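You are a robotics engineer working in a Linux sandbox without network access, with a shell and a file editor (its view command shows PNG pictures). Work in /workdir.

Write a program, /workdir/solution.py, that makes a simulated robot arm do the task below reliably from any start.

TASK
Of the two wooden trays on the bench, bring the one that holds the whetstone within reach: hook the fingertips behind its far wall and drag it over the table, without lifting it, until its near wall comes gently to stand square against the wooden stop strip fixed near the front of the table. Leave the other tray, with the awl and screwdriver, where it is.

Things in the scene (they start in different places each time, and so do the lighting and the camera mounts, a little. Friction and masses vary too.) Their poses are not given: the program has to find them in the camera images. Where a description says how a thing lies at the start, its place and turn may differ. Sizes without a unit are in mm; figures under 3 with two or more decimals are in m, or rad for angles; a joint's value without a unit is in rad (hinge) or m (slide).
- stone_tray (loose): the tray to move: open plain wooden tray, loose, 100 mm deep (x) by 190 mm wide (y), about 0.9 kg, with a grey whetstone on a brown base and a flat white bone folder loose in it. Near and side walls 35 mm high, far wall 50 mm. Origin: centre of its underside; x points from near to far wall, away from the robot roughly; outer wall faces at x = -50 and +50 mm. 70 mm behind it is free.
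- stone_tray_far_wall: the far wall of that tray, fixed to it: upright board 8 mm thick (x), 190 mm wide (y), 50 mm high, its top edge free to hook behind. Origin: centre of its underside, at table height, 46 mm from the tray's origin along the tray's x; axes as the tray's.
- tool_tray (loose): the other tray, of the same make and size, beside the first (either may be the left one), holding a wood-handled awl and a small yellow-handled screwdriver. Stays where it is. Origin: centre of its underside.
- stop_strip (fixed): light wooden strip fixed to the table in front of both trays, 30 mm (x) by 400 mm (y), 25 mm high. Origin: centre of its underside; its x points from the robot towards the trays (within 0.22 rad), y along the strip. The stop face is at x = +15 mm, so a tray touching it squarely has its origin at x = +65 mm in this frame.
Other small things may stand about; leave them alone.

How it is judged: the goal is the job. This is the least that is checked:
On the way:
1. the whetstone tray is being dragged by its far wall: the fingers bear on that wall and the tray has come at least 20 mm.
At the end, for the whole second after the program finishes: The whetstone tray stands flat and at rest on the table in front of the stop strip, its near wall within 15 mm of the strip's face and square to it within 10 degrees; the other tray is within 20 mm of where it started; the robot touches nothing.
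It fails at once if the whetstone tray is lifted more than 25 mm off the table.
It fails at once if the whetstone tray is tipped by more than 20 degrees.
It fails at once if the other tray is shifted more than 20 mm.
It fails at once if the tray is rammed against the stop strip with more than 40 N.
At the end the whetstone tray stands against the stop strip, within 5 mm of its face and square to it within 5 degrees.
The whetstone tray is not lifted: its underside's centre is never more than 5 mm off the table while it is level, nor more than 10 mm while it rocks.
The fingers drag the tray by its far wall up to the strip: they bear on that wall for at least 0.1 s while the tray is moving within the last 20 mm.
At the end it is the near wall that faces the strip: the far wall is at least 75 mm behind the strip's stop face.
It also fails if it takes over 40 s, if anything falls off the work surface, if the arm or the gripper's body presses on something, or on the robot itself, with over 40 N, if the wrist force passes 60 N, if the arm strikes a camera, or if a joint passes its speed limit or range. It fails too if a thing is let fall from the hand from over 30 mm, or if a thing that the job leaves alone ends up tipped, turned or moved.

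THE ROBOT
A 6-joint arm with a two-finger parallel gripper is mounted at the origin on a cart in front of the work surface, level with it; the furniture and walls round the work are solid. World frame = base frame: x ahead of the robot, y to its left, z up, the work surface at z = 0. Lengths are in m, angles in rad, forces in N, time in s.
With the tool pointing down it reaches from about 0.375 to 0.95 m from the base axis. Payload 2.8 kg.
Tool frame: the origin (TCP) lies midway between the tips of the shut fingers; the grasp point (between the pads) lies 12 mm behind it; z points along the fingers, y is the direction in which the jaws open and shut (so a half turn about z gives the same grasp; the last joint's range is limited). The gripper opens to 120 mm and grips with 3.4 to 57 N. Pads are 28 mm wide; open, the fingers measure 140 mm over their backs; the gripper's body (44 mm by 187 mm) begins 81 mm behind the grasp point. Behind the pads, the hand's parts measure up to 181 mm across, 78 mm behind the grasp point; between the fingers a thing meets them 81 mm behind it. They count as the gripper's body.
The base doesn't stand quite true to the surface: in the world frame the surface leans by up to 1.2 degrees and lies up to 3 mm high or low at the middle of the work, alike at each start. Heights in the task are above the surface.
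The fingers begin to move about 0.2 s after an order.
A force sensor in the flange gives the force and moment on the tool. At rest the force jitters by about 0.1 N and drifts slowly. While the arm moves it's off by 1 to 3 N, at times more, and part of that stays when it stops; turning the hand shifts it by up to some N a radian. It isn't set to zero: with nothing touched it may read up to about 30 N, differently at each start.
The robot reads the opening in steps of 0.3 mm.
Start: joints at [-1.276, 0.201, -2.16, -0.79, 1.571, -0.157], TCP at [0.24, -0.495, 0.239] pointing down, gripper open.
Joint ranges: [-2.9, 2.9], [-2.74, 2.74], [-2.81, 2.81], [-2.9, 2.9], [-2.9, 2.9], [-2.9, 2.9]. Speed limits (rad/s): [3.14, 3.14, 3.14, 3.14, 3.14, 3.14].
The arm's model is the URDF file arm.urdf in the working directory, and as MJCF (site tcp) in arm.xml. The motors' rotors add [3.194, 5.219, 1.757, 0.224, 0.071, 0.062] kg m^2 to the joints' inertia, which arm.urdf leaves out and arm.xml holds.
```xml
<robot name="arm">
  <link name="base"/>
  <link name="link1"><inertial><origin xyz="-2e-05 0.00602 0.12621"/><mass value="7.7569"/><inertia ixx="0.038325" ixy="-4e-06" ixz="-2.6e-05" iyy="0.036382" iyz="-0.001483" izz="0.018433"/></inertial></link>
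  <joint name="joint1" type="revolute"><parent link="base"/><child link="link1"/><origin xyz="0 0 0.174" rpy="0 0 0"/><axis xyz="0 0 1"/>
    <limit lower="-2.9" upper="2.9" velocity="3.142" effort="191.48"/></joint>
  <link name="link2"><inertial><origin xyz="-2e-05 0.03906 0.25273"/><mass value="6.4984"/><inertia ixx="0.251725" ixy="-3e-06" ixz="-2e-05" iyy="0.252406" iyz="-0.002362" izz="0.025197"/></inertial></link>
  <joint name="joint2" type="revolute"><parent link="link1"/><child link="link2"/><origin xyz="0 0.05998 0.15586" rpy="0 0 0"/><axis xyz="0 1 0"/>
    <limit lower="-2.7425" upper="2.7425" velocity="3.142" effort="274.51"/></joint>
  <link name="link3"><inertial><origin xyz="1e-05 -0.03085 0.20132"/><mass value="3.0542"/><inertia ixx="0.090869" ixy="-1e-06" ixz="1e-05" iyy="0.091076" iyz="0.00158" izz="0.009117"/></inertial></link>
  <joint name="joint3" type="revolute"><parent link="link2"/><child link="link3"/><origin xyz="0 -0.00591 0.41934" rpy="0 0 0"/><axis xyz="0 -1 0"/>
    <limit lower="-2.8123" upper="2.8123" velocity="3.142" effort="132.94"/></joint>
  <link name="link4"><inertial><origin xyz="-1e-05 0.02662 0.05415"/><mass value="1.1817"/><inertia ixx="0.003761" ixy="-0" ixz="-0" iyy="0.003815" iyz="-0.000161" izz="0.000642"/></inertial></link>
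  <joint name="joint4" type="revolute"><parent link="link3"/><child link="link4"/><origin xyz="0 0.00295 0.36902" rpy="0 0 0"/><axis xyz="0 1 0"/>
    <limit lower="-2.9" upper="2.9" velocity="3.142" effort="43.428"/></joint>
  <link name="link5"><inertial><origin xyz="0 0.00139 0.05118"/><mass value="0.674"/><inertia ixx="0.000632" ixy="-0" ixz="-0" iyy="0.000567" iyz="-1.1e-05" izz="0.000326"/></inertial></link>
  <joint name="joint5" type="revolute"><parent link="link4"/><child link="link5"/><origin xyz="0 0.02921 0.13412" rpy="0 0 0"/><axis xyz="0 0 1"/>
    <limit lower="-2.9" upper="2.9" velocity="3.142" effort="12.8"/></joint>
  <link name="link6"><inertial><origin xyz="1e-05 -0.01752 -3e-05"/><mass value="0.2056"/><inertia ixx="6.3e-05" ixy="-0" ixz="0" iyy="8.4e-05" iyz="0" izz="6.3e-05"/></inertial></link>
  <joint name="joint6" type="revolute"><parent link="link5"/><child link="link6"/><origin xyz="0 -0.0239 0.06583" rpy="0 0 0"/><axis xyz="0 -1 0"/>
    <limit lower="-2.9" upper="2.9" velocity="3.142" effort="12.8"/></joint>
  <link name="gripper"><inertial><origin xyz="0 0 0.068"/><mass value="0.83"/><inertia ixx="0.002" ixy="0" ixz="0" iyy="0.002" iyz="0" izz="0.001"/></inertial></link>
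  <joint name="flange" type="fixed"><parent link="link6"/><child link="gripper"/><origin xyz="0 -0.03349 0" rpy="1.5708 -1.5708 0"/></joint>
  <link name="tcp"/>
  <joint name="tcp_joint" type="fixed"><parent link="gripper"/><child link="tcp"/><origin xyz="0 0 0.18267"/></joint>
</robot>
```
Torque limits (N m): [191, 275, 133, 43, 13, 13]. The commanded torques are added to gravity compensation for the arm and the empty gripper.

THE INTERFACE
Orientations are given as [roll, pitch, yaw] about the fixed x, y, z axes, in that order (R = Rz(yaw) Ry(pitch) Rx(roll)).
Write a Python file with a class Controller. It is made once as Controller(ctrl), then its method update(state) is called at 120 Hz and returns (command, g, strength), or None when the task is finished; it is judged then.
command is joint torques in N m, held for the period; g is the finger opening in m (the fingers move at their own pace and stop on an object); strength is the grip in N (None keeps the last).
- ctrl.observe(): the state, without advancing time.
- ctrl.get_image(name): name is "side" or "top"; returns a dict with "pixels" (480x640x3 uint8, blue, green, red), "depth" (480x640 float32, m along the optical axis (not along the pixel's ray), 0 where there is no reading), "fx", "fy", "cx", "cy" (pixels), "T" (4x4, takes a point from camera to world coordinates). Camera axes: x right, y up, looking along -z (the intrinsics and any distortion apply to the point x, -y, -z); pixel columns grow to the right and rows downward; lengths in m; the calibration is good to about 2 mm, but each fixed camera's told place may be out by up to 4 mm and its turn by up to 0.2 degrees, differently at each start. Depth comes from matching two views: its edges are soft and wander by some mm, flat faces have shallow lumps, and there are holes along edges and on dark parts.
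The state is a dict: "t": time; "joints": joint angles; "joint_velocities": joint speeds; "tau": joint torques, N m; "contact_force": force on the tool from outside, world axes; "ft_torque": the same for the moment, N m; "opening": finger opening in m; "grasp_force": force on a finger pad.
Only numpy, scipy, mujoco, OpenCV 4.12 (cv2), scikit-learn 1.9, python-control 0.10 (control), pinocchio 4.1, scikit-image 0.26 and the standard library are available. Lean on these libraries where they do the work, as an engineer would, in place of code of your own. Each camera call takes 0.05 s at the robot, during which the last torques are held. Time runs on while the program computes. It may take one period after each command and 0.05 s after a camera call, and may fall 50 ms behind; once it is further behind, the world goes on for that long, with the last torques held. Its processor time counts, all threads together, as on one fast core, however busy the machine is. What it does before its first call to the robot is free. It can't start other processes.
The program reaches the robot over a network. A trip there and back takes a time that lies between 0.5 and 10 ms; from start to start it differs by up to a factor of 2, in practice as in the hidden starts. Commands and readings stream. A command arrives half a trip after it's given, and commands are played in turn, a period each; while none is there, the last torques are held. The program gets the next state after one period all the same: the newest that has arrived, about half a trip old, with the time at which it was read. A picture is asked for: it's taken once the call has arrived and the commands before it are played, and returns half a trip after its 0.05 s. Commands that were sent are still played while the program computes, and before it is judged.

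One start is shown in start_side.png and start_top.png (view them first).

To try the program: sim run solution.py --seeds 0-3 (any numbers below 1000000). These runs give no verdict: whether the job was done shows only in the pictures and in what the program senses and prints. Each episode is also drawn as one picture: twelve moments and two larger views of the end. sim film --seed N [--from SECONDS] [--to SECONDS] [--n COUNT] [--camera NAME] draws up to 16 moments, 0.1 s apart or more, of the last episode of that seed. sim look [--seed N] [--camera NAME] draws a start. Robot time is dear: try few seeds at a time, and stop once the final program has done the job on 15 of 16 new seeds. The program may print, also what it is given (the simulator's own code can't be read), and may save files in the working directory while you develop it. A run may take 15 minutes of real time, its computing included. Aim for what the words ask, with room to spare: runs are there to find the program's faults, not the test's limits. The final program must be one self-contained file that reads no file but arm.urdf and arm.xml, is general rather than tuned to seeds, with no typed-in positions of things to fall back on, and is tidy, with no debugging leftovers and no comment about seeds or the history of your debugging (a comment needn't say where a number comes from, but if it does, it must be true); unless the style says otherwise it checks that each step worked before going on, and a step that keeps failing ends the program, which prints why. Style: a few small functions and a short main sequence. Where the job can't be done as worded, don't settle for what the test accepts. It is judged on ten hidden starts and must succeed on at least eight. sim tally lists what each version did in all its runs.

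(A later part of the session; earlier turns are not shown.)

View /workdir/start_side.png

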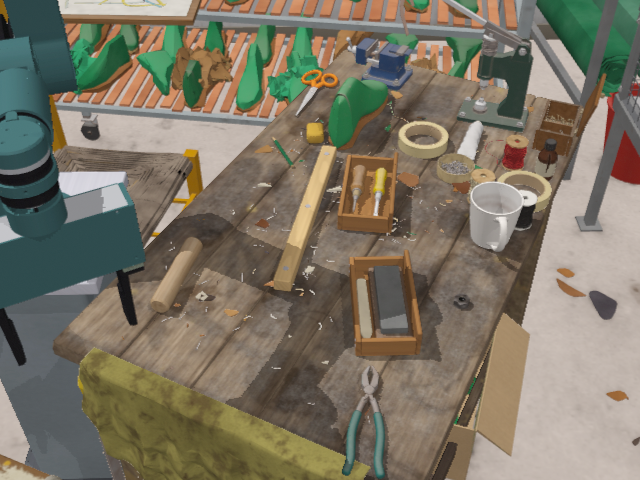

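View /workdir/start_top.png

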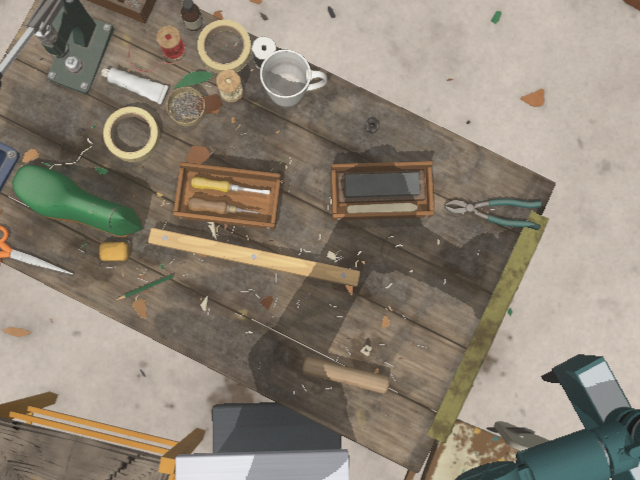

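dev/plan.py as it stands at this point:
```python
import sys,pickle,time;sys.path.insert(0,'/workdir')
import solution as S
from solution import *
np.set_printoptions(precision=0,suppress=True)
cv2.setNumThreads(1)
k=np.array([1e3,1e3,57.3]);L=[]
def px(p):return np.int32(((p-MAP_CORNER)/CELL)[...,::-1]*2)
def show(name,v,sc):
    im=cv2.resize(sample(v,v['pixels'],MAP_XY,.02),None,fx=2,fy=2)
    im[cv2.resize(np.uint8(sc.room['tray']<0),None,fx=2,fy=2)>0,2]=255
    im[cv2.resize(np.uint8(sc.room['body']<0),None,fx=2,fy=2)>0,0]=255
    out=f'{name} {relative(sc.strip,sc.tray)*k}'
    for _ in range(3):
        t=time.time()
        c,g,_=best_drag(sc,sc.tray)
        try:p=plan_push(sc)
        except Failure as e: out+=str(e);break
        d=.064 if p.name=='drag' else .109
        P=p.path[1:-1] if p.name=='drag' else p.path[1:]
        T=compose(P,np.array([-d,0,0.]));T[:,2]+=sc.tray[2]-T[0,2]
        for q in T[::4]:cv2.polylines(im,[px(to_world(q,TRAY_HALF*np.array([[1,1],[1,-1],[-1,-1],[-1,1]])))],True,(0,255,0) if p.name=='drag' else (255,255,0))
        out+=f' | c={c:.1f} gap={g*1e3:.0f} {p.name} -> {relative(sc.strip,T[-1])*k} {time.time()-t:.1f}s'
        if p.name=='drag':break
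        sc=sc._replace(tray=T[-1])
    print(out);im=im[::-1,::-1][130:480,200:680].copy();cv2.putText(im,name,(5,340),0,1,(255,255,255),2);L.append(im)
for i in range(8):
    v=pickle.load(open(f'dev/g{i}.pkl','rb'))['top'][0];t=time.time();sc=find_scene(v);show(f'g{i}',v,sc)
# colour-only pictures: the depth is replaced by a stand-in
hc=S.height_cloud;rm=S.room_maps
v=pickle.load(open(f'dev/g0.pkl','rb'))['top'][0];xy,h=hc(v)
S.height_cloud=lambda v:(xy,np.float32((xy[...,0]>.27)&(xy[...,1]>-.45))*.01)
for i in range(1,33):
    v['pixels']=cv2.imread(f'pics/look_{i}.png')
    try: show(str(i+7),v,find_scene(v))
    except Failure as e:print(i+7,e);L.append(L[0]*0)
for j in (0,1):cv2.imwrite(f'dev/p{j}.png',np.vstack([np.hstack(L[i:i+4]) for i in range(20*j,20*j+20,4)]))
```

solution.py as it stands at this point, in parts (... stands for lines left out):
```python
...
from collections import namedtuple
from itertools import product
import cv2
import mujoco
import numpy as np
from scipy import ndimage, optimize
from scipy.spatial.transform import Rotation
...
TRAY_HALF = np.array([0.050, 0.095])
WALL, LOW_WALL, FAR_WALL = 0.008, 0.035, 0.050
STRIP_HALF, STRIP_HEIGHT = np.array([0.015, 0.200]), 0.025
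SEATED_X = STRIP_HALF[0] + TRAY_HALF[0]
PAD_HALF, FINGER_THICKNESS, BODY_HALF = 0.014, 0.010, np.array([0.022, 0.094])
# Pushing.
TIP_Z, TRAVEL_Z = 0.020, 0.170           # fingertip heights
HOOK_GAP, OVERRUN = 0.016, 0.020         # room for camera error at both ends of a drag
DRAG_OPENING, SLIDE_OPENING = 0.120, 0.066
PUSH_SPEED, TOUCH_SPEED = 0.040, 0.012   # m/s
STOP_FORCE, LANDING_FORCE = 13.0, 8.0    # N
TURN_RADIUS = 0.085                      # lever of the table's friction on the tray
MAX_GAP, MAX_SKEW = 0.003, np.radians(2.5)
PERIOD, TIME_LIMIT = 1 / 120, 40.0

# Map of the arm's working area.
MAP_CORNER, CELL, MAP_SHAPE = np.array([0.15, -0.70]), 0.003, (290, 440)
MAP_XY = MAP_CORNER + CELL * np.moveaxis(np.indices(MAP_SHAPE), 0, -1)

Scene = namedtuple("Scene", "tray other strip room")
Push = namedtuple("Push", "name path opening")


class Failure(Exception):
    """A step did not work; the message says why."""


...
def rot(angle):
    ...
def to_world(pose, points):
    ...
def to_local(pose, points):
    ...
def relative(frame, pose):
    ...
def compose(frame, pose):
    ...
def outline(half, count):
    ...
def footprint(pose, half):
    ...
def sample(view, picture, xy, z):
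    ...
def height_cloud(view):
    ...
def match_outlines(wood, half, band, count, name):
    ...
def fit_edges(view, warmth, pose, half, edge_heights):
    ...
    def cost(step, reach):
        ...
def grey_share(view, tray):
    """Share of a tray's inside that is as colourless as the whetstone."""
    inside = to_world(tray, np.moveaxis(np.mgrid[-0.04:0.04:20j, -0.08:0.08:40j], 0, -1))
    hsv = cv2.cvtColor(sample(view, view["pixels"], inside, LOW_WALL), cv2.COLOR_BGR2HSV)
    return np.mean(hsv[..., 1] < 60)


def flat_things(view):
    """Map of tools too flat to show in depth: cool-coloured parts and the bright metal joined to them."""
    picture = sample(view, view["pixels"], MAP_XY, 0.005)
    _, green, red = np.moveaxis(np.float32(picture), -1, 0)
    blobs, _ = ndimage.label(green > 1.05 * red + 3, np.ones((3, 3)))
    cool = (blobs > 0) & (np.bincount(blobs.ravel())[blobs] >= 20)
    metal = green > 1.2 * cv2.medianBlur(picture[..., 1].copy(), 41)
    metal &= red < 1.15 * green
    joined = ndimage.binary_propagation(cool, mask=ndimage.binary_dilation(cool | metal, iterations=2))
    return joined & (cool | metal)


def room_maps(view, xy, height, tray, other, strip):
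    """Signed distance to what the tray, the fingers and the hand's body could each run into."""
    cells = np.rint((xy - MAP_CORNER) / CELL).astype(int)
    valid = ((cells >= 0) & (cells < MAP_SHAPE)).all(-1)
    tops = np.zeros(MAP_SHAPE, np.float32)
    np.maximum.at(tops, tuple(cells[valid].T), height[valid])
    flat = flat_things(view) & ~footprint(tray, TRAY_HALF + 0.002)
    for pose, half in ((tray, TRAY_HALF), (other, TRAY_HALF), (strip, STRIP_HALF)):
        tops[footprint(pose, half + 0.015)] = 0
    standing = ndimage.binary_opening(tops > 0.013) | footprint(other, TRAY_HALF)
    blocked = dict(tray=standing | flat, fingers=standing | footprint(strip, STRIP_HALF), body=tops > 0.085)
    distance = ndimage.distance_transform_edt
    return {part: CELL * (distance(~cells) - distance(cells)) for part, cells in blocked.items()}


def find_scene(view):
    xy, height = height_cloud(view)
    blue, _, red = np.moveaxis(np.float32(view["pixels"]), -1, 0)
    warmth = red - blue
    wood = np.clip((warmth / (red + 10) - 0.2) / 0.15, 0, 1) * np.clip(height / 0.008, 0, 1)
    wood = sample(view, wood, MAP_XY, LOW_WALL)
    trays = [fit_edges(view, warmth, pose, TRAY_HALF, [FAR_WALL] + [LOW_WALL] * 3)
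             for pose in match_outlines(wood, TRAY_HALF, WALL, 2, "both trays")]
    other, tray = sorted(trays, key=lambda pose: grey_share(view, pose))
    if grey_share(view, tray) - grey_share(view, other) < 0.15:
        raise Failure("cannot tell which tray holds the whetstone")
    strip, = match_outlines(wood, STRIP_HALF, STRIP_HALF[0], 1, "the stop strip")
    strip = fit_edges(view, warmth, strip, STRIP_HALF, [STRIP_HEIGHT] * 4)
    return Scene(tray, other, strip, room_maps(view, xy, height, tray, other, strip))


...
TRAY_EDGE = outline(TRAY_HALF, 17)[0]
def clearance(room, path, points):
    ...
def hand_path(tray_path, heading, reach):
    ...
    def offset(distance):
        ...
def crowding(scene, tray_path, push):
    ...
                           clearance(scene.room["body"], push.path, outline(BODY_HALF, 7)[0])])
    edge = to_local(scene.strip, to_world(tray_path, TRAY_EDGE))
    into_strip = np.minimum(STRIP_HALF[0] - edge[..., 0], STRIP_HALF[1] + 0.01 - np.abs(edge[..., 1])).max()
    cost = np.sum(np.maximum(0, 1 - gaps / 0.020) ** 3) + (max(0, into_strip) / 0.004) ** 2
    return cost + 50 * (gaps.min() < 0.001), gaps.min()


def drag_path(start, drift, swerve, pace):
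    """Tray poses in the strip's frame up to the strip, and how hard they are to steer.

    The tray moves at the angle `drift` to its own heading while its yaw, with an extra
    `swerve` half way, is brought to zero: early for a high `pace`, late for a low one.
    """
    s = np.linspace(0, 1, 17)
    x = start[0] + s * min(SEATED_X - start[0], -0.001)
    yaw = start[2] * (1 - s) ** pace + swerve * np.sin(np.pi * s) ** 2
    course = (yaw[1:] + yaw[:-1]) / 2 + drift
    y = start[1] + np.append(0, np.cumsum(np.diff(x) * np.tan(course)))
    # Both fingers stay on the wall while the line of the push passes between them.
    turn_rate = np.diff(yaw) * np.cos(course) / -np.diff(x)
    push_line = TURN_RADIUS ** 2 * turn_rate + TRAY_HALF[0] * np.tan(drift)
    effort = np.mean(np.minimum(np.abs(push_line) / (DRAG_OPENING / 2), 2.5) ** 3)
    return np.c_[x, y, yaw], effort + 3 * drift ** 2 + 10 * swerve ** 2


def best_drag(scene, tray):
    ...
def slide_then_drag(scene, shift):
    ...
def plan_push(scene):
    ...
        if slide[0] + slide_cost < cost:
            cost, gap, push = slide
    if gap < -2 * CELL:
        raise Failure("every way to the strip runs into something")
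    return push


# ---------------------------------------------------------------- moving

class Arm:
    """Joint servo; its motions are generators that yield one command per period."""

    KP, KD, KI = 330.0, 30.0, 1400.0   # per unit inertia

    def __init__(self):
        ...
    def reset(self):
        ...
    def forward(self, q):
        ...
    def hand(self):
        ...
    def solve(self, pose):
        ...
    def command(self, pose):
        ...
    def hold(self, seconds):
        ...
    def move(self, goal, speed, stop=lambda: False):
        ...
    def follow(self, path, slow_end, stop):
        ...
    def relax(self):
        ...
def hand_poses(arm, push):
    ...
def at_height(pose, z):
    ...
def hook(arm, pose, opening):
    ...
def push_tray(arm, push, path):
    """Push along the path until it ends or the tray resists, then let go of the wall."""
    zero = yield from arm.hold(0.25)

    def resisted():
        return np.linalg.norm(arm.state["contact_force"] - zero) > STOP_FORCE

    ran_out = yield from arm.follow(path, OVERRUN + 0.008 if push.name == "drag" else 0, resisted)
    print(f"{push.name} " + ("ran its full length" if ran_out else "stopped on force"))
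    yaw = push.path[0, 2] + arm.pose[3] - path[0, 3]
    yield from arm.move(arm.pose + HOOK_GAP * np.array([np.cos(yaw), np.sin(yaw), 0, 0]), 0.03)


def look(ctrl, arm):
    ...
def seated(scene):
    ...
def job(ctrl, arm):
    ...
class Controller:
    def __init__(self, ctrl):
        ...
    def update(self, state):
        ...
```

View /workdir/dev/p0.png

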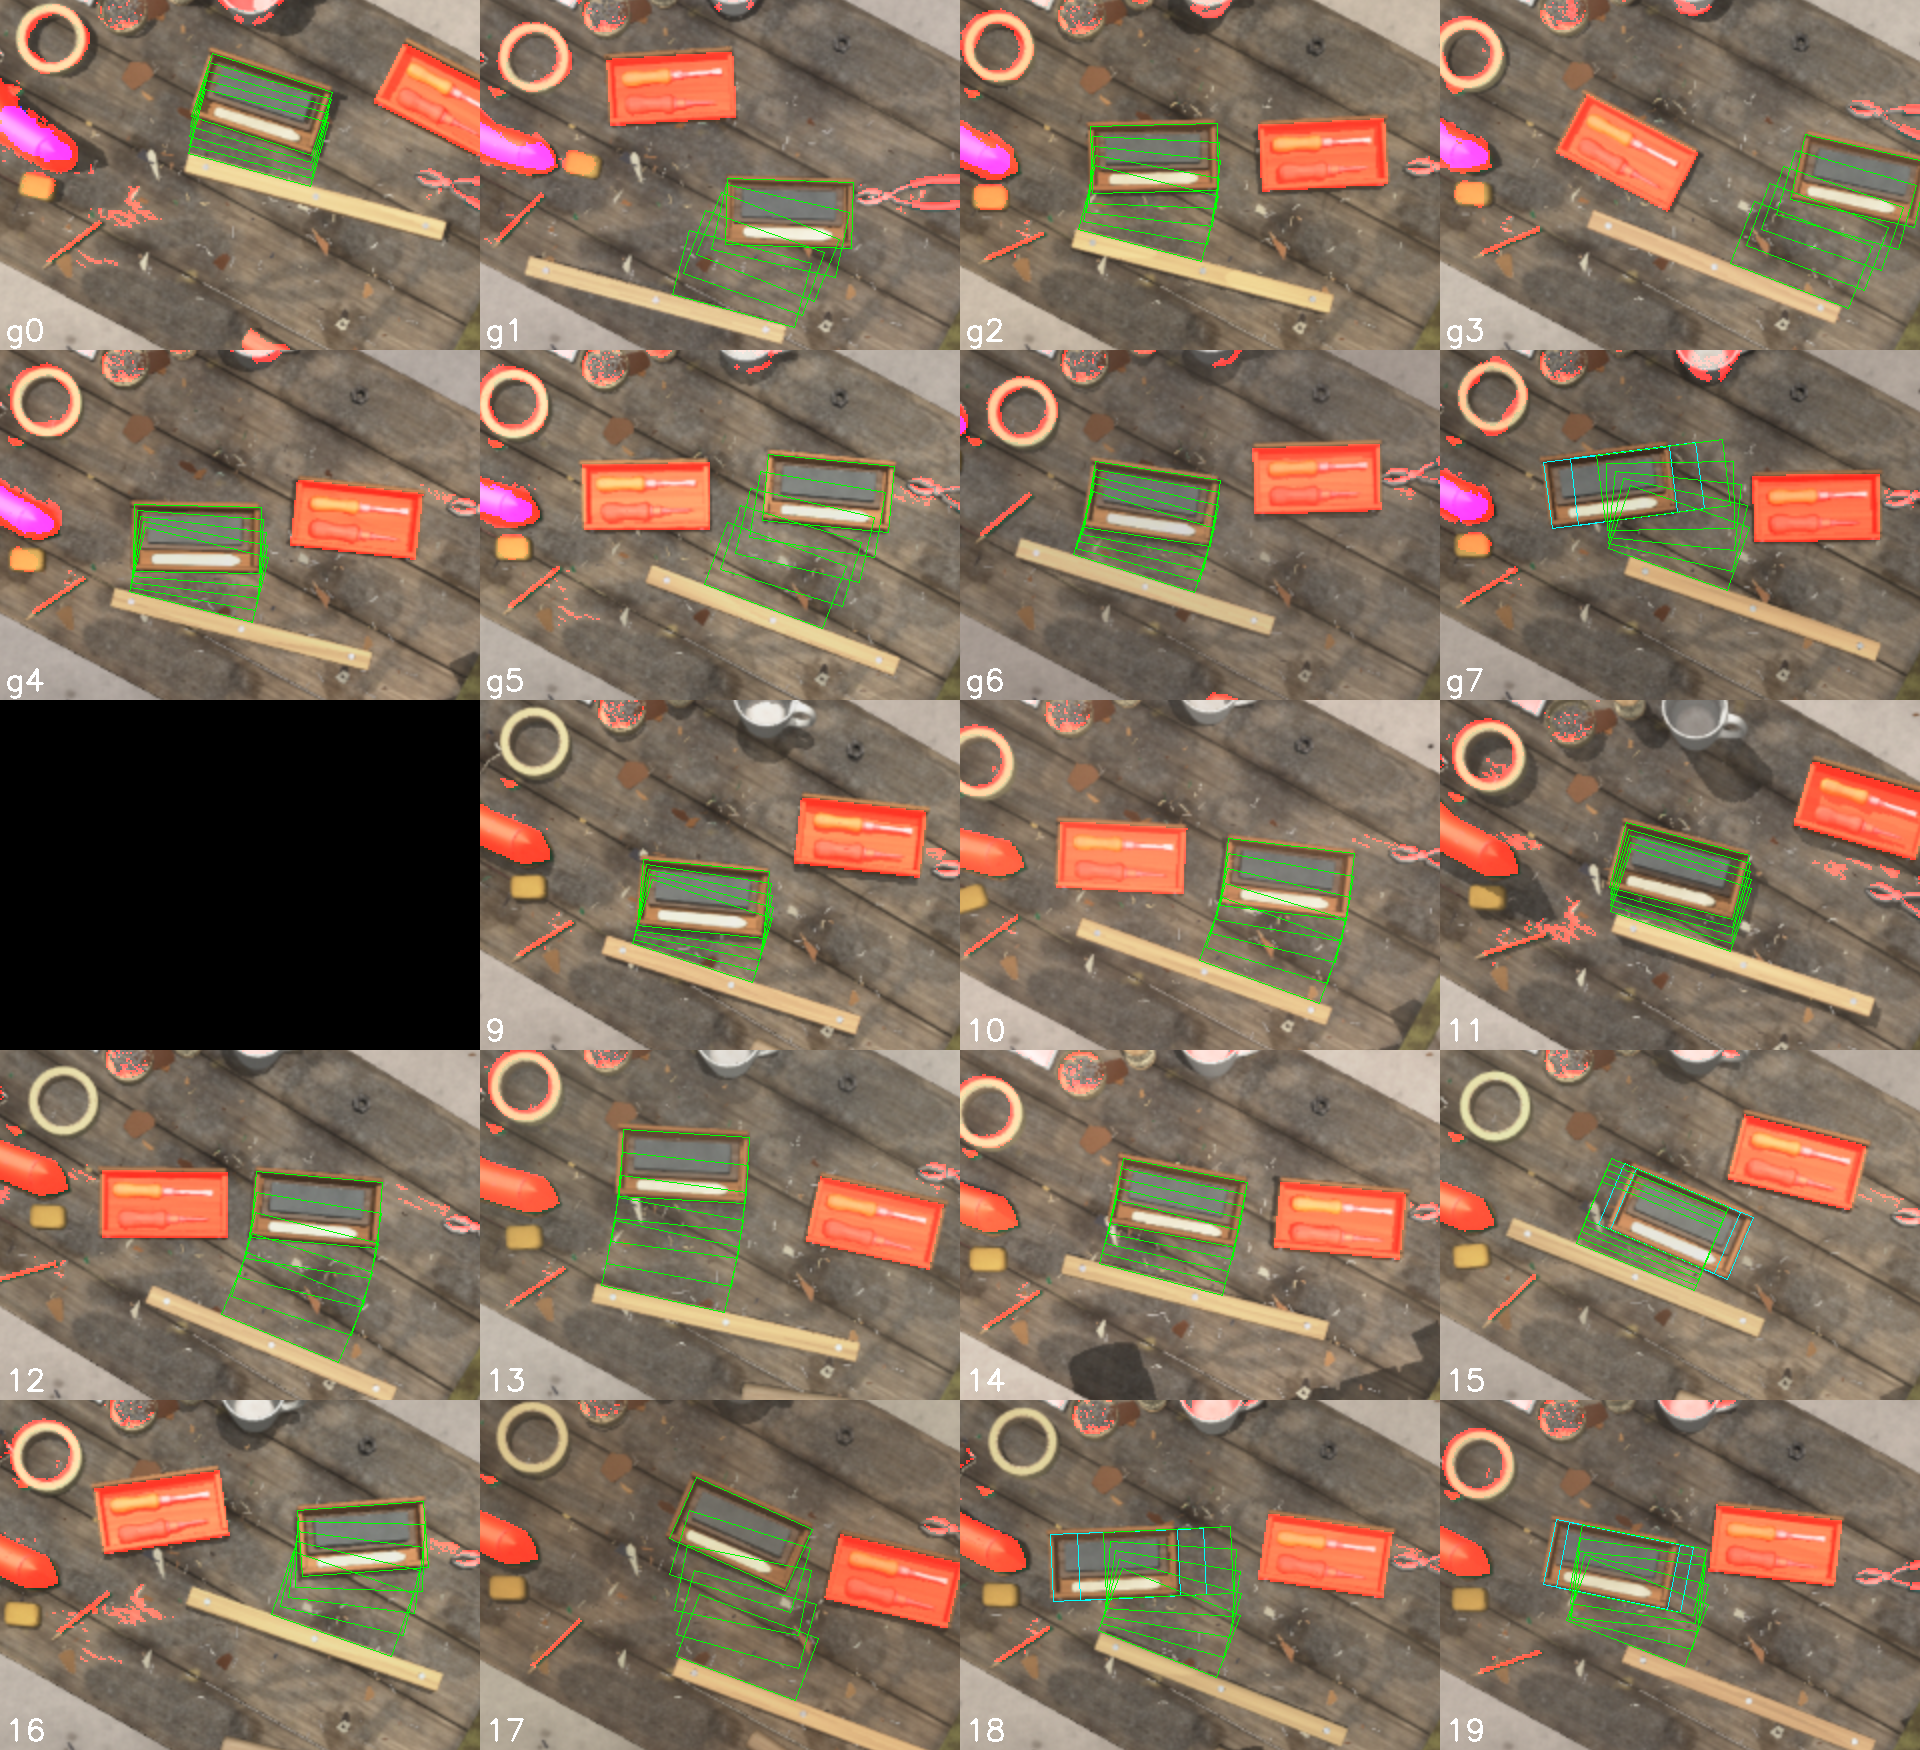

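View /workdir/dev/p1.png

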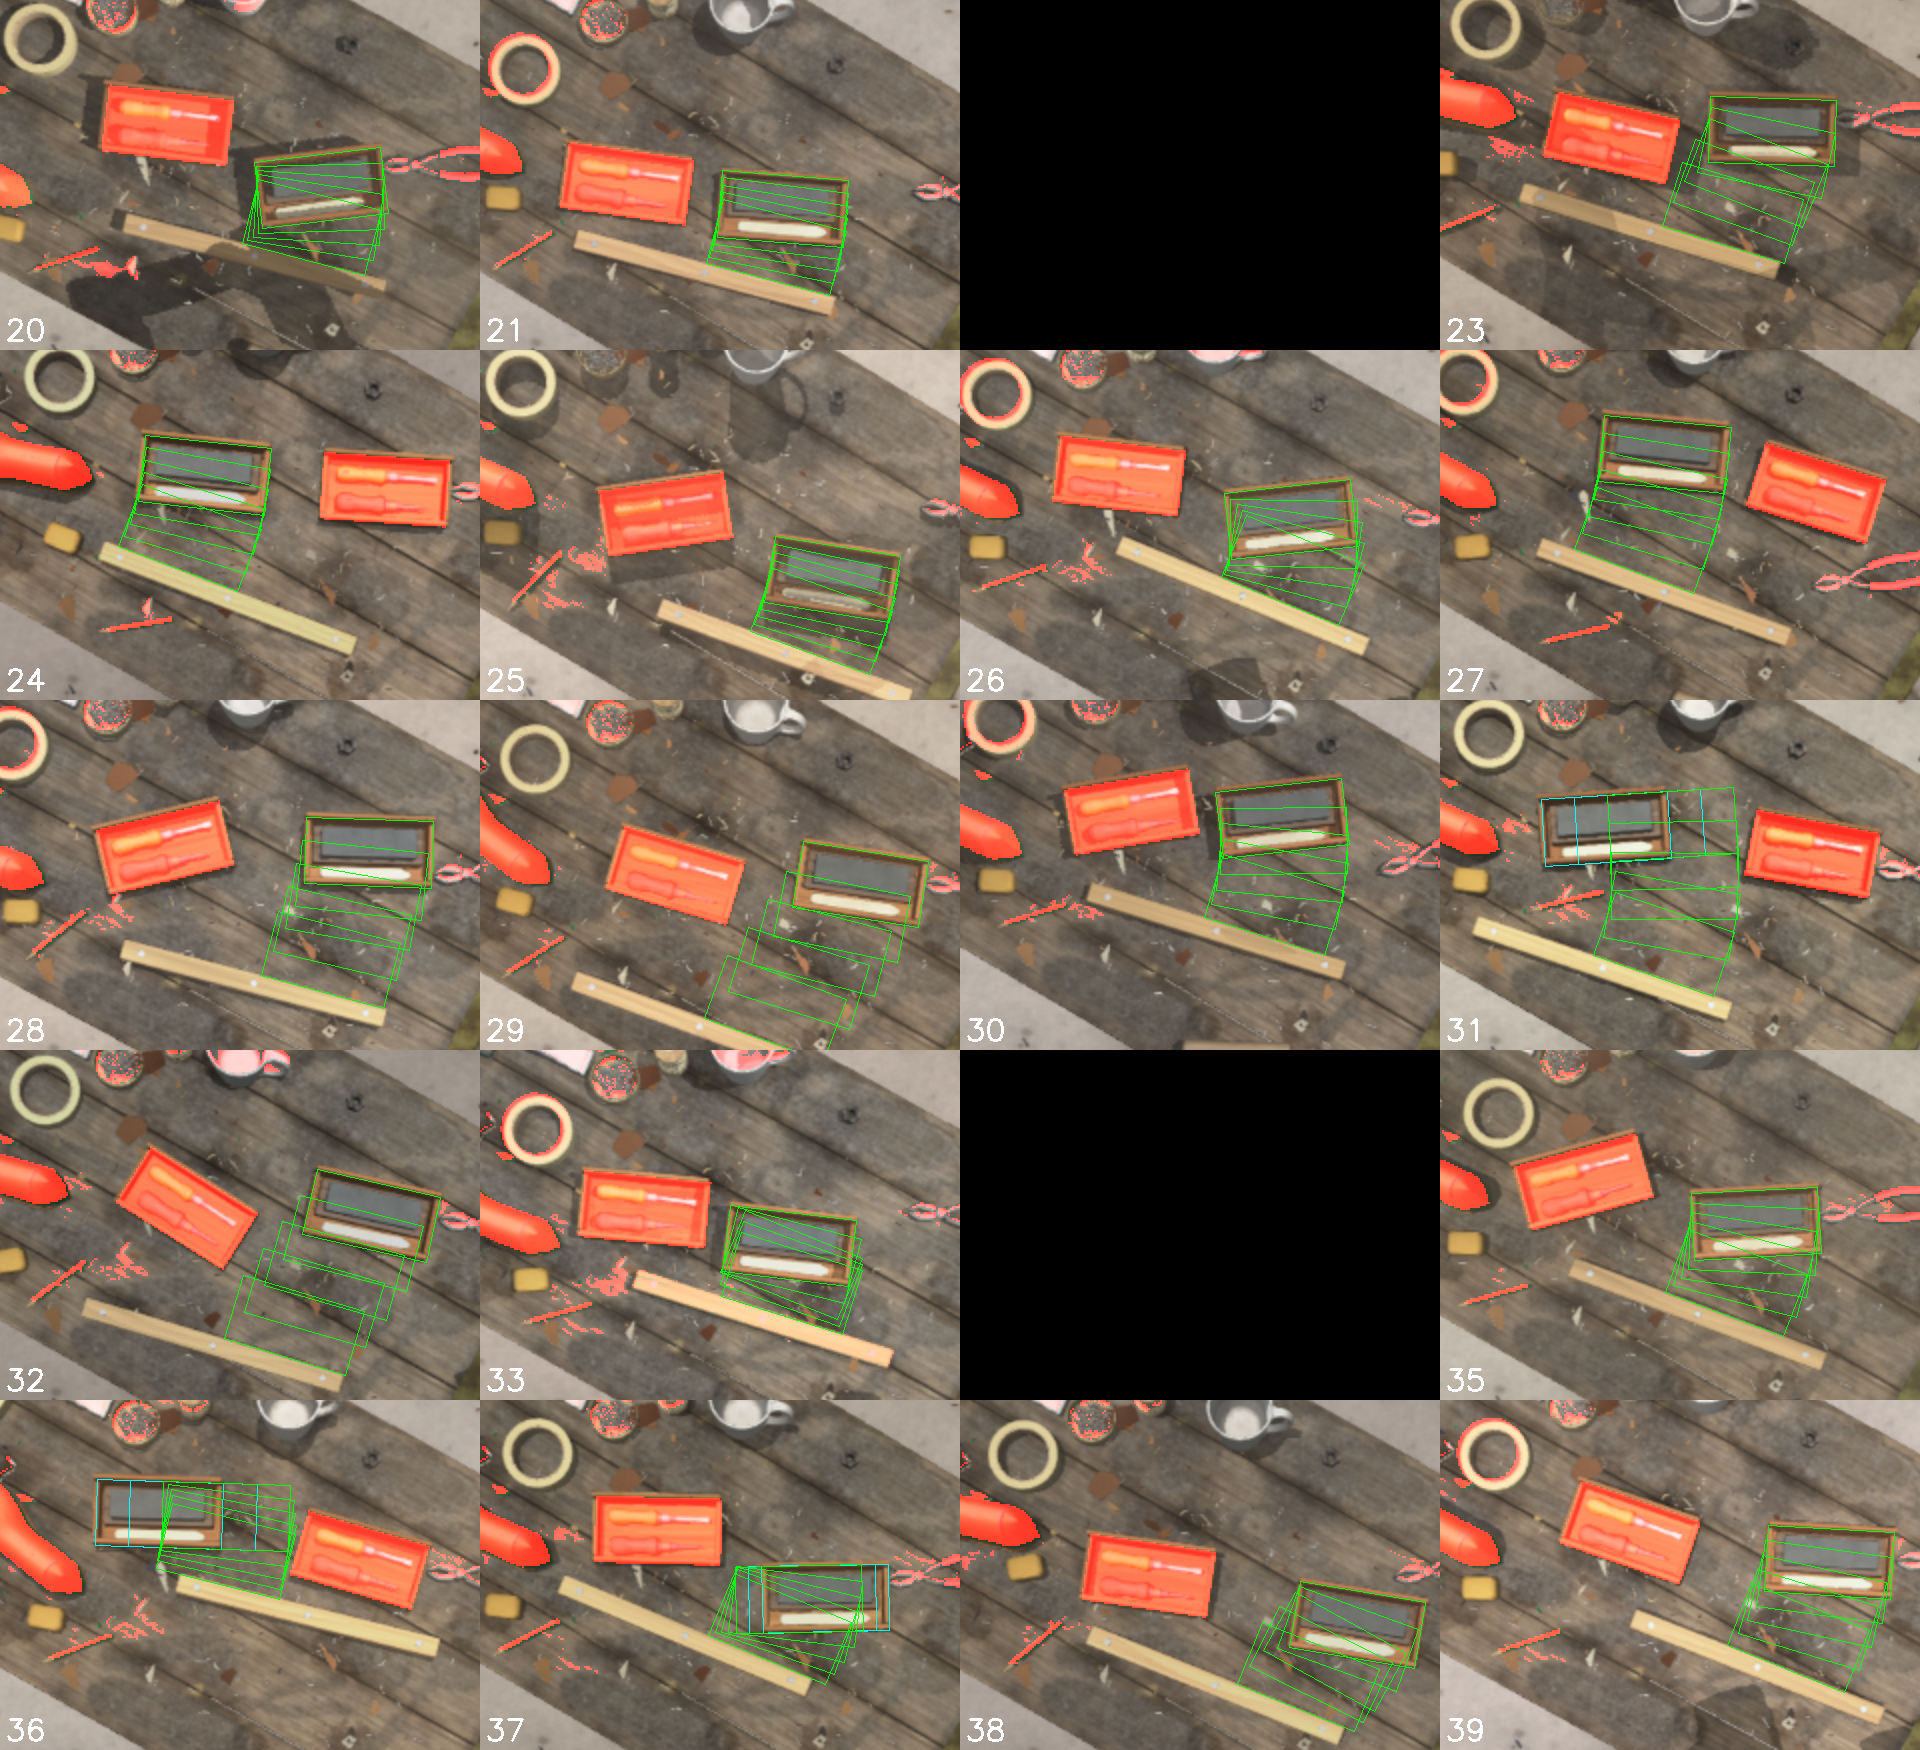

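```bash
cd /workdir; python3 - <<'E'
import re
s=open('solution.py').read()
a=s.index('def flat_things');b=s.index('def room_maps')
s=s[:a]+'''def flat_things(view, known):
    """Map of tools too flat to show in depth: cool-coloured parts and the bright metal joined to them."""
    picture = sample(view, view["pixels"], MAP_XY, 0.005)
    _, green, red = np.moveaxis(np.float32(picture), -1, 0)
    blobs, _ = ndimage.label((green > 1.05 * red + 3) & ~known, np.ones((3, 3)))
    cool = (blobs > 0) & (np.bincount(blobs.ravel())[blobs] >= 20)
    metal = (green > 1.25 * cv2.medianBlur(picture[..., 1].copy(), 41)) & (red < 1.15 * green) & ~known
    parts = cool | ndimage.binary_opening(metal, np.ones((2, 2)))
    return parts & ndimage.binary_propagation(cool, mask=ndimage.binary_dilation(parts, iterations=2))


'''+s[b:]
s=s.replace("flat = flat_things(view) & ~footprint(tray, TRAY_HALF + 0.002)","flat = flat_things(view, footprint(tray, TRAY_HALF + 0.002) | footprint(strip, STRIP_HALF + 0.004))")
s=s.replace('''    wood = np.clip((warmth / (red + 10) - 0.2) / 0.15, 0, 1) * np.clip(height / 0.008, 0, 1)
''','''    tint = warmth / (red + 10)
    bench_tint = np.median(tint[np.abs(height) < 0.005])
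    wood = np.clip((tint - bench_tint - 0.03) / 0.10, 0, 1) * np.clip(height / 0.008, 0, 1)
''')
s=s.replace('''Push = namedtuple("Push", "name path opening")''','''Push = namedtuple("Push", "name path opening end")   # path of the hand; end pose of the tray
Plan = namedtuple("Plan", "cost gap push")           # least clearance on the way; first push''')
a=s.index('def drag_path');b=s.index('# ---------------------------------------------------------------- moving')
s=s[:a]+'''def drag_path(start, end_x, drift, swerve, pace):
    """Tray poses in the strip's frame up to `end_x`, and how hard they are to steer.

    The tray moves at the angle `drift` to its own heading while its yaw, with an extra
    `swerve` half way, is brought to zero: the higher the `pace`, the earlier.
    """
    s = np.linspace(0, 1, 17)
    x = start[0] + s * min(end_x - start[0], -0.001)
    yaw = start[2] * (1 - s) ** pace + swerve * np.sin(np.pi * s) ** 2
    course = (yaw[1:] + yaw[:-1]) / 2 + drift
    y = start[1] + np.append(0, np.cumsum(np.diff(x) * np.tan(course)))
    # Both fingers stay on the wall while the line of the push passes between them.
    turn_rate = np.diff(yaw) * np.cos(course) / -np.diff(x)
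    push_line = TURN_RADIUS ** 2 * turn_rate + TRAY_HALF[0] * np.tan(drift)
    effort = np.mean(np.minimum(np.abs(push_line) / (DRAG_OPENING / 2), 2.5) ** 3)
    return np.c_[x, y, yaw], effort + 3 * drift ** 2 + 10 * swerve ** 2


def cheapest(plans):
    return min(plans, key=lambda plan: plan.cost)


def drags(scene, tray, name, end_x):
    for shape in product(np.radians([0, -10, 10, -20, 20]), np.radians([0, -10, 10]), (1, 1.4, 2)):
        local, effort = drag_path(relative(scene.strip, tray), end_x, *shape)
        path = compose(scene.strip, local)
        push = Push(name, hand_path(path, 0, TRAY_HALF[0]), DRAG_OPENING, path[-1])
        cost, gap = crowding(scene, path, push)
        yield Plan(cost + effort, gap, push)


def final_drag(scene, tray):
    """The best drag to the strip, counting against it what would stick out past the strip's end."""
    def with_overhang(plan):
        overhang = abs(relative(scene.strip, plan.push.end)[1]) + TRAY_HALF[1] - STRIP_HALF[1]
        return plan._replace(cost=plan.cost + (max(0, overhang) / 0.016) ** 2)
    return cheapest(map(with_overhang, drags(scene, tray, "drag", SEATED_X)))


def followed_by(first, rest):
    return Plan(first.cost + EXTRA_PUSH_COST + rest.cost, min(first.gap, rest.gap), first.push)


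def slide_and_drag(scene, tray):
    """The best slide along the tray's own y, with the drag that follows it."""
    plans = []
    for side in (-1, 1):
        for shift in np.arange(0.02, 0.19, 0.02):
            path = compose(tray, np.outer(np.linspace(0, shift, 9), [0, side, 0]))
            push = Push("slide", hand_path(path, -side * np.pi / 2, TRAY_HALF[1]), SLIDE_OPENING, path[-1])
            cost, gap = crowding(scene, path, push)
            plans.append(followed_by(Plan(cost + 10 * shift, gap, push), final_drag(scene, push.end)))
            if gap < 0:
                break
    return cheapest(plans)


def plan_push(scene):
    """The first push of the best way to the strip."""
    best = final_drag(scene, scene.tray)
    if best.cost > EXTRA_PUSH_COST:
        best = cheapest([best, slide_and_drag(scene, scene.tray)])
    if best.cost > 2 * EXTRA_PUSH_COST and relative(scene.strip, scene.tray)[0] > STAGING_X + 0.010:
        first = cheapest(drags(scene, scene.tray, "short drag", STAGING_X))
        best = cheapest([best, followed_by(first, slide_and_drag(scene, first.push.end))])
    if best.gap < -2 * CELL:
        raise Failure("every way to the strip runs into something")
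    return best.push


'''+s[b:]
s=s.replace('''MAX_GAP, MAX''','''STAGING_X = SEATED_X + 0.028             # where a short drag leaves the tray for a slide
EXTRA_PUSH_COST = 8.0                    # as bad as 45 mm of the tray past the strip's end
MAX_GAP, MAX''')
s=s.replace('''    ran_out = yield from arm.follow(path, OVERRUN + 0.008 if push.name == "drag" else 0, resisted)
''','''    if push.name == "drag":
        yaw = push.end[2]
        path = np.vstack([path, path[-1] - OVERRUN * np.array([np.cos(yaw), np.sin(yaw), 0, 0])])
    ran_out = yield from arm.follow(path, OVERRUN + 0.008 if push.name == "drag" else 0, resisted)
''')
open('solution.py','w').write(s)
s=open('dev/plan.py').read()
s=s.replace("c,g,_=best_drag","c,g,_=final_drag").replace("d=.064 if p.name=='drag'","d=.064 if p.name!='slide'").replace("P=p.path[1:-1] if p.name=='drag' else p.path[1:]","P=p.path[1:]")
s=s.replace("np.float32((xy[...,0]>.27)&(xy[...,1]>-.45))*.01)","np.float32((xy[...,0]>.27)&(xy[...,1]>-.40)&(np.indices((480,640))[1]%50!=0))*.01*(h>-.02)+np.float32(h*(h<-.02)))")
open('dev/plan.py','w').write(s)
E
python3 dev/plan.py
cat > dev/mk.sh <<'E'
# solution + logging wrapper
cat solution.py - > dev/logged.py <<'X'

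import pickle, time as _t
_C=Controller
class _P:
    def __init__(s,c,im): s.c=c; s.im=im
    def get_image(s,n):
        v=s.c.get_image(n); s.im.append(v); return v
class Controller(_C):
    def __init__(s,ctrl):
        s.im=[];s.log=[];super().__init__(_P(ctrl,s.im))
    def update(s,st):
        r=super().update(st);a=s.arm
        s.log.append(np.r_[st['t'],a.pose,a.hand(),st['contact_force'],st['ft_torque'],a.q-st['joints'],r[0] if r else np.zeros(6),st['opening']])
        if r is None:
            n=f'/workdir/dev/log_{int(abs(s.im[0]["T"][0,3])*1e7)}.pkl';pickle.dump((np.array(s.log),s.im),open(n,'wb'));print(n)
        return r
X
E
sh dev/mk.sh; sim run dev/logged.py --seeds 0-1
```

```text
g0 [115. 115.  -3.] | c=0.2 gap=12 drag -> [ 65. 107.   0.] 0.0s
g1 [ 179. -157.   13.] | c=1.5 gap=49 drag -> [  65. -114.    0.] 0.0s
g2 [147. 114.  16.] | c=0.1 gap=53 drag -> [ 65. 103.   0.] 0.0s
g3 [ 200. -156.    8.] | c=0.8 gap=38 drag -> [  65. -114.    0.] 0.0s
g4 [116.  99.  13.] | c=0.1 gap=36 drag -> [65. 84.  0.] 0.0s
g5 [208.  -8.  15.] | c=0.0 gap=71 drag -> [ 65. -27.   0.] 0.0s
g6 [123.  29.   9.] | c=0.0 gap=54 drag -> [65. 24.  0.] 0.0s
g7 [103. 262.  26.] | c=66.4 gap=61 slide -> [139. 191.  26.] 0.2s | c=6.0 gap=9 drag -> [ 65. 141.   0.] 0.0s
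8 cannot find the stop strip
9 [111.  82.  12.] | c=0.1 gap=42 drag -> [65. 68.  0.] 0.0s
10 cannot find both trays
11 [105. 134.   3.] | c=1.0 gap=83 drag -> [ 65. 118.   0.] 0.0s
12 cannot find the stop strip
13 [216. 115.   9.] | c=0.0 gap=56 drag -> [ 65. 103.  -0.] 0.0s
14 [133.  63.   3.] | c=0.0 gap=52 drag -> [65. 61.  0.] 0.0s
15 [102. -34.  -1.] | c=51.5 gap=-2 slide -> [102.   6.  -1.] 0.3s | c=0.2 gap=9 drag -> [65.  7.  0.] 0.0s
16 [167. -17.  23.] | c=0.1 gap=53 drag -> [ 65. -38.   0.] 0.0s
17 [221. 183.  -3.] | c=1.1 gap=15 drag -> [ 65. 113.   0.] 0.0s
18 [115. 216.  24.] | c=22.2 gap=19 slide -> [148. 143.  24.] 0.1s | c=0.2 gap=29 drag -> [ 65. 109.   0.] 0.0s
19 [118. 266.  10.] | c=67.7 gap=35 slide -> [125. 227.  10.] 0.4s | c=42.0 gap=6 drag -> [ 65. 205.   0.] 0.3s
20 [126. -70.  22.] | c=0.3 gap=42 drag -> [ 65. -93.   0.] 0.0s
21 cannot find both trays
22 [152.  -8.  10.] | c=0.0 gap=29 drag -> [ 65. -15.   0.] 0.0s
23 [ 199. -130.   15.] | c=0.8 gap=13 drag -> [  65. -109.    0.] 0.0s
24 [162.  98.  15.] | c=0.0 gap=61 drag -> [65. 85.  0.] 0.0s
25 cannot find both trays
26 [134. -21.  29.] | c=0.4 gap=66 drag -> [ 65. -53.   0.] 0.0s
27 cannot find both trays
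28 [ 235. -118.   13.] | c=0.1 gap=15 drag -> [  65. -104.    0.] 0.0s
29 [ 284. -151.   11.] | c=0.4 gap=20 drag -> [ 65. -95.   0.] 0.0s
30 [192. -42.  24.] | c=0.1 gap=30 drag -> [ 65. -69.   0.] 0.0s
31 cannot find the stop strip
32 [ 255. -171.    4.] | c=0.4 gap=26 drag -> [  65. -107.    0.] 0.0s
33 [118.  -3.  11.] | c=0.1 gap=29 drag -> [65. -8.  0.] 0.0s
34 [ 96. 200.  -1.] | c=28.1 gap=20 slide -> [ 96. 160.  -1.] 0.2s | c=11.3 gap=10 drag -> [ 65. 155.   0.] 0.1s
35 [159. -33.  24.] | c=0.1 gap=59 drag -> [ 65. -71.   0.] 0.0s
36 [ 95. 254.  12.] | c=71.4 gap=32 slide -> [116. 157.  12.] 0.2s | c=7.6 gap=8 drag -> [ 65. 144.   0.] 0.0s
37 [ 134. -171.   24.] | c=12.2 gap=55 drag -> [  65. -156.    0.] 0.2s
38 [ 165. -161.   13.] | c=2.6 gap=58 drag -> [  65. -123.    0.] 0.0s
39 [188. -41.  18.] | c=0.0 gap=76 drag -> [ 65. -61.   0.] 0.0s
seed 0: ran (15.41 s, 1.02 s of it while the program computed)
  peaks (forces smoothed over 0.04 s; joint_speed as a share of its limit): {'wrist_N': 11.74, 'joint_speed': 0.4}
  printed:
    tray: gap 135.6 mm, skew 8.7 deg, -157 mm along the strip
    drag stopped on force
    tray: gap 1.7 mm, skew -0.5 deg, -113 mm along the strip
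    done: the whetstone tray stands against the strip
    /workdir/dev/log_3740012.pkl
seed 1: ran (15.03 s, 1.05 s of it while the program computed)
  peaks (forces smoothed over 0.04 s; joint_speed as a share of its limit): {'wrist_N': 11.77, 'joint_speed': 0.45}
  printed:
    tray: gap 81.7 mm, skew 15.8 deg, 114 mm along the strip
    drag stopped on force
    tray: gap 1.4 mm, skew -0.1 deg, 101 mm along the strip
    done: the whetstone tray stands against the strip
    /workdir/dev/log_3762381.pkl
seed 0 drawn, picture: /workdir/pics/film_10_0.png
seed 1 drawn, picture: /workdir/pics/film_10_1.png
2 run
```

View /workdir/pics/film_10_0.png

```bash
cd /workdir; python3 -c "import matplotlib" ; cat > dev/pl.py <<'E'
import pickle,sys,numpy as np,cv2
def panel(t,Y,lo,hi,title):
    im=np.full((220,900,3),255,'u1')
    for g in np.linspace(lo,hi,5):
        y=int(210-(g-lo)/(hi-lo)*200);cv2.line(im,(0,y),(900,y),(220,220,220));cv2.putText(im,f'{g:g}',(0,y),0,.4,(0,0,0))
    for k in range(int(t[-1])+1): x=int(k/t[-1]*900);cv2.line(im,(x,0),(x,220),(235,235,235));cv2.putText(im,str(k),(x,218),0,.35,(0,0,0))
    for y,c in zip(Y.T,[(0,0,255),(0,160,0),(255,0,0),(0,0,0),(200,0,200),(0,180,200)]):
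        cv2.polylines(im,[np.int32(np.c_[t/t[-1]*900,210-(y-lo)/(hi-lo)*200])],False,c)
    cv2.putText(im,title,(60,15),0,.5,(0,0,0));return im
C=[]
for f in sys.argv[1:]:
    L,_=pickle.load(open(f,'rb'));t=L[:,0];e=L[:,5:9]-L[:,1:5];e[:,3]=((e[:,3]+np.pi)%(2*np.pi)-np.pi)*57.3e-3
    i=np.argmax(L[:,3]<.0201)+20
    C.append(np.vstack([panel(t,L[:,5:8]*1e3*[.25,.25,1],-100,200,'pos'),panel(t,e*1e3,-6,6,'err mm/deg'),panel(t,L[:,9:12]-L[i,9:12],-16,16,'F'),panel(t,L[:,12:15]-L[i,12:15],-1,1,'M'),panel(t,L[:,21:27],-16,16,'tau')]))
cv2.imwrite('dev/w.png',np.hstack(C))
E
python3 dev/pl.py dev/log_3740012.pkl dev/log_3762381.pkl
```

View /workdir/dev/w.png

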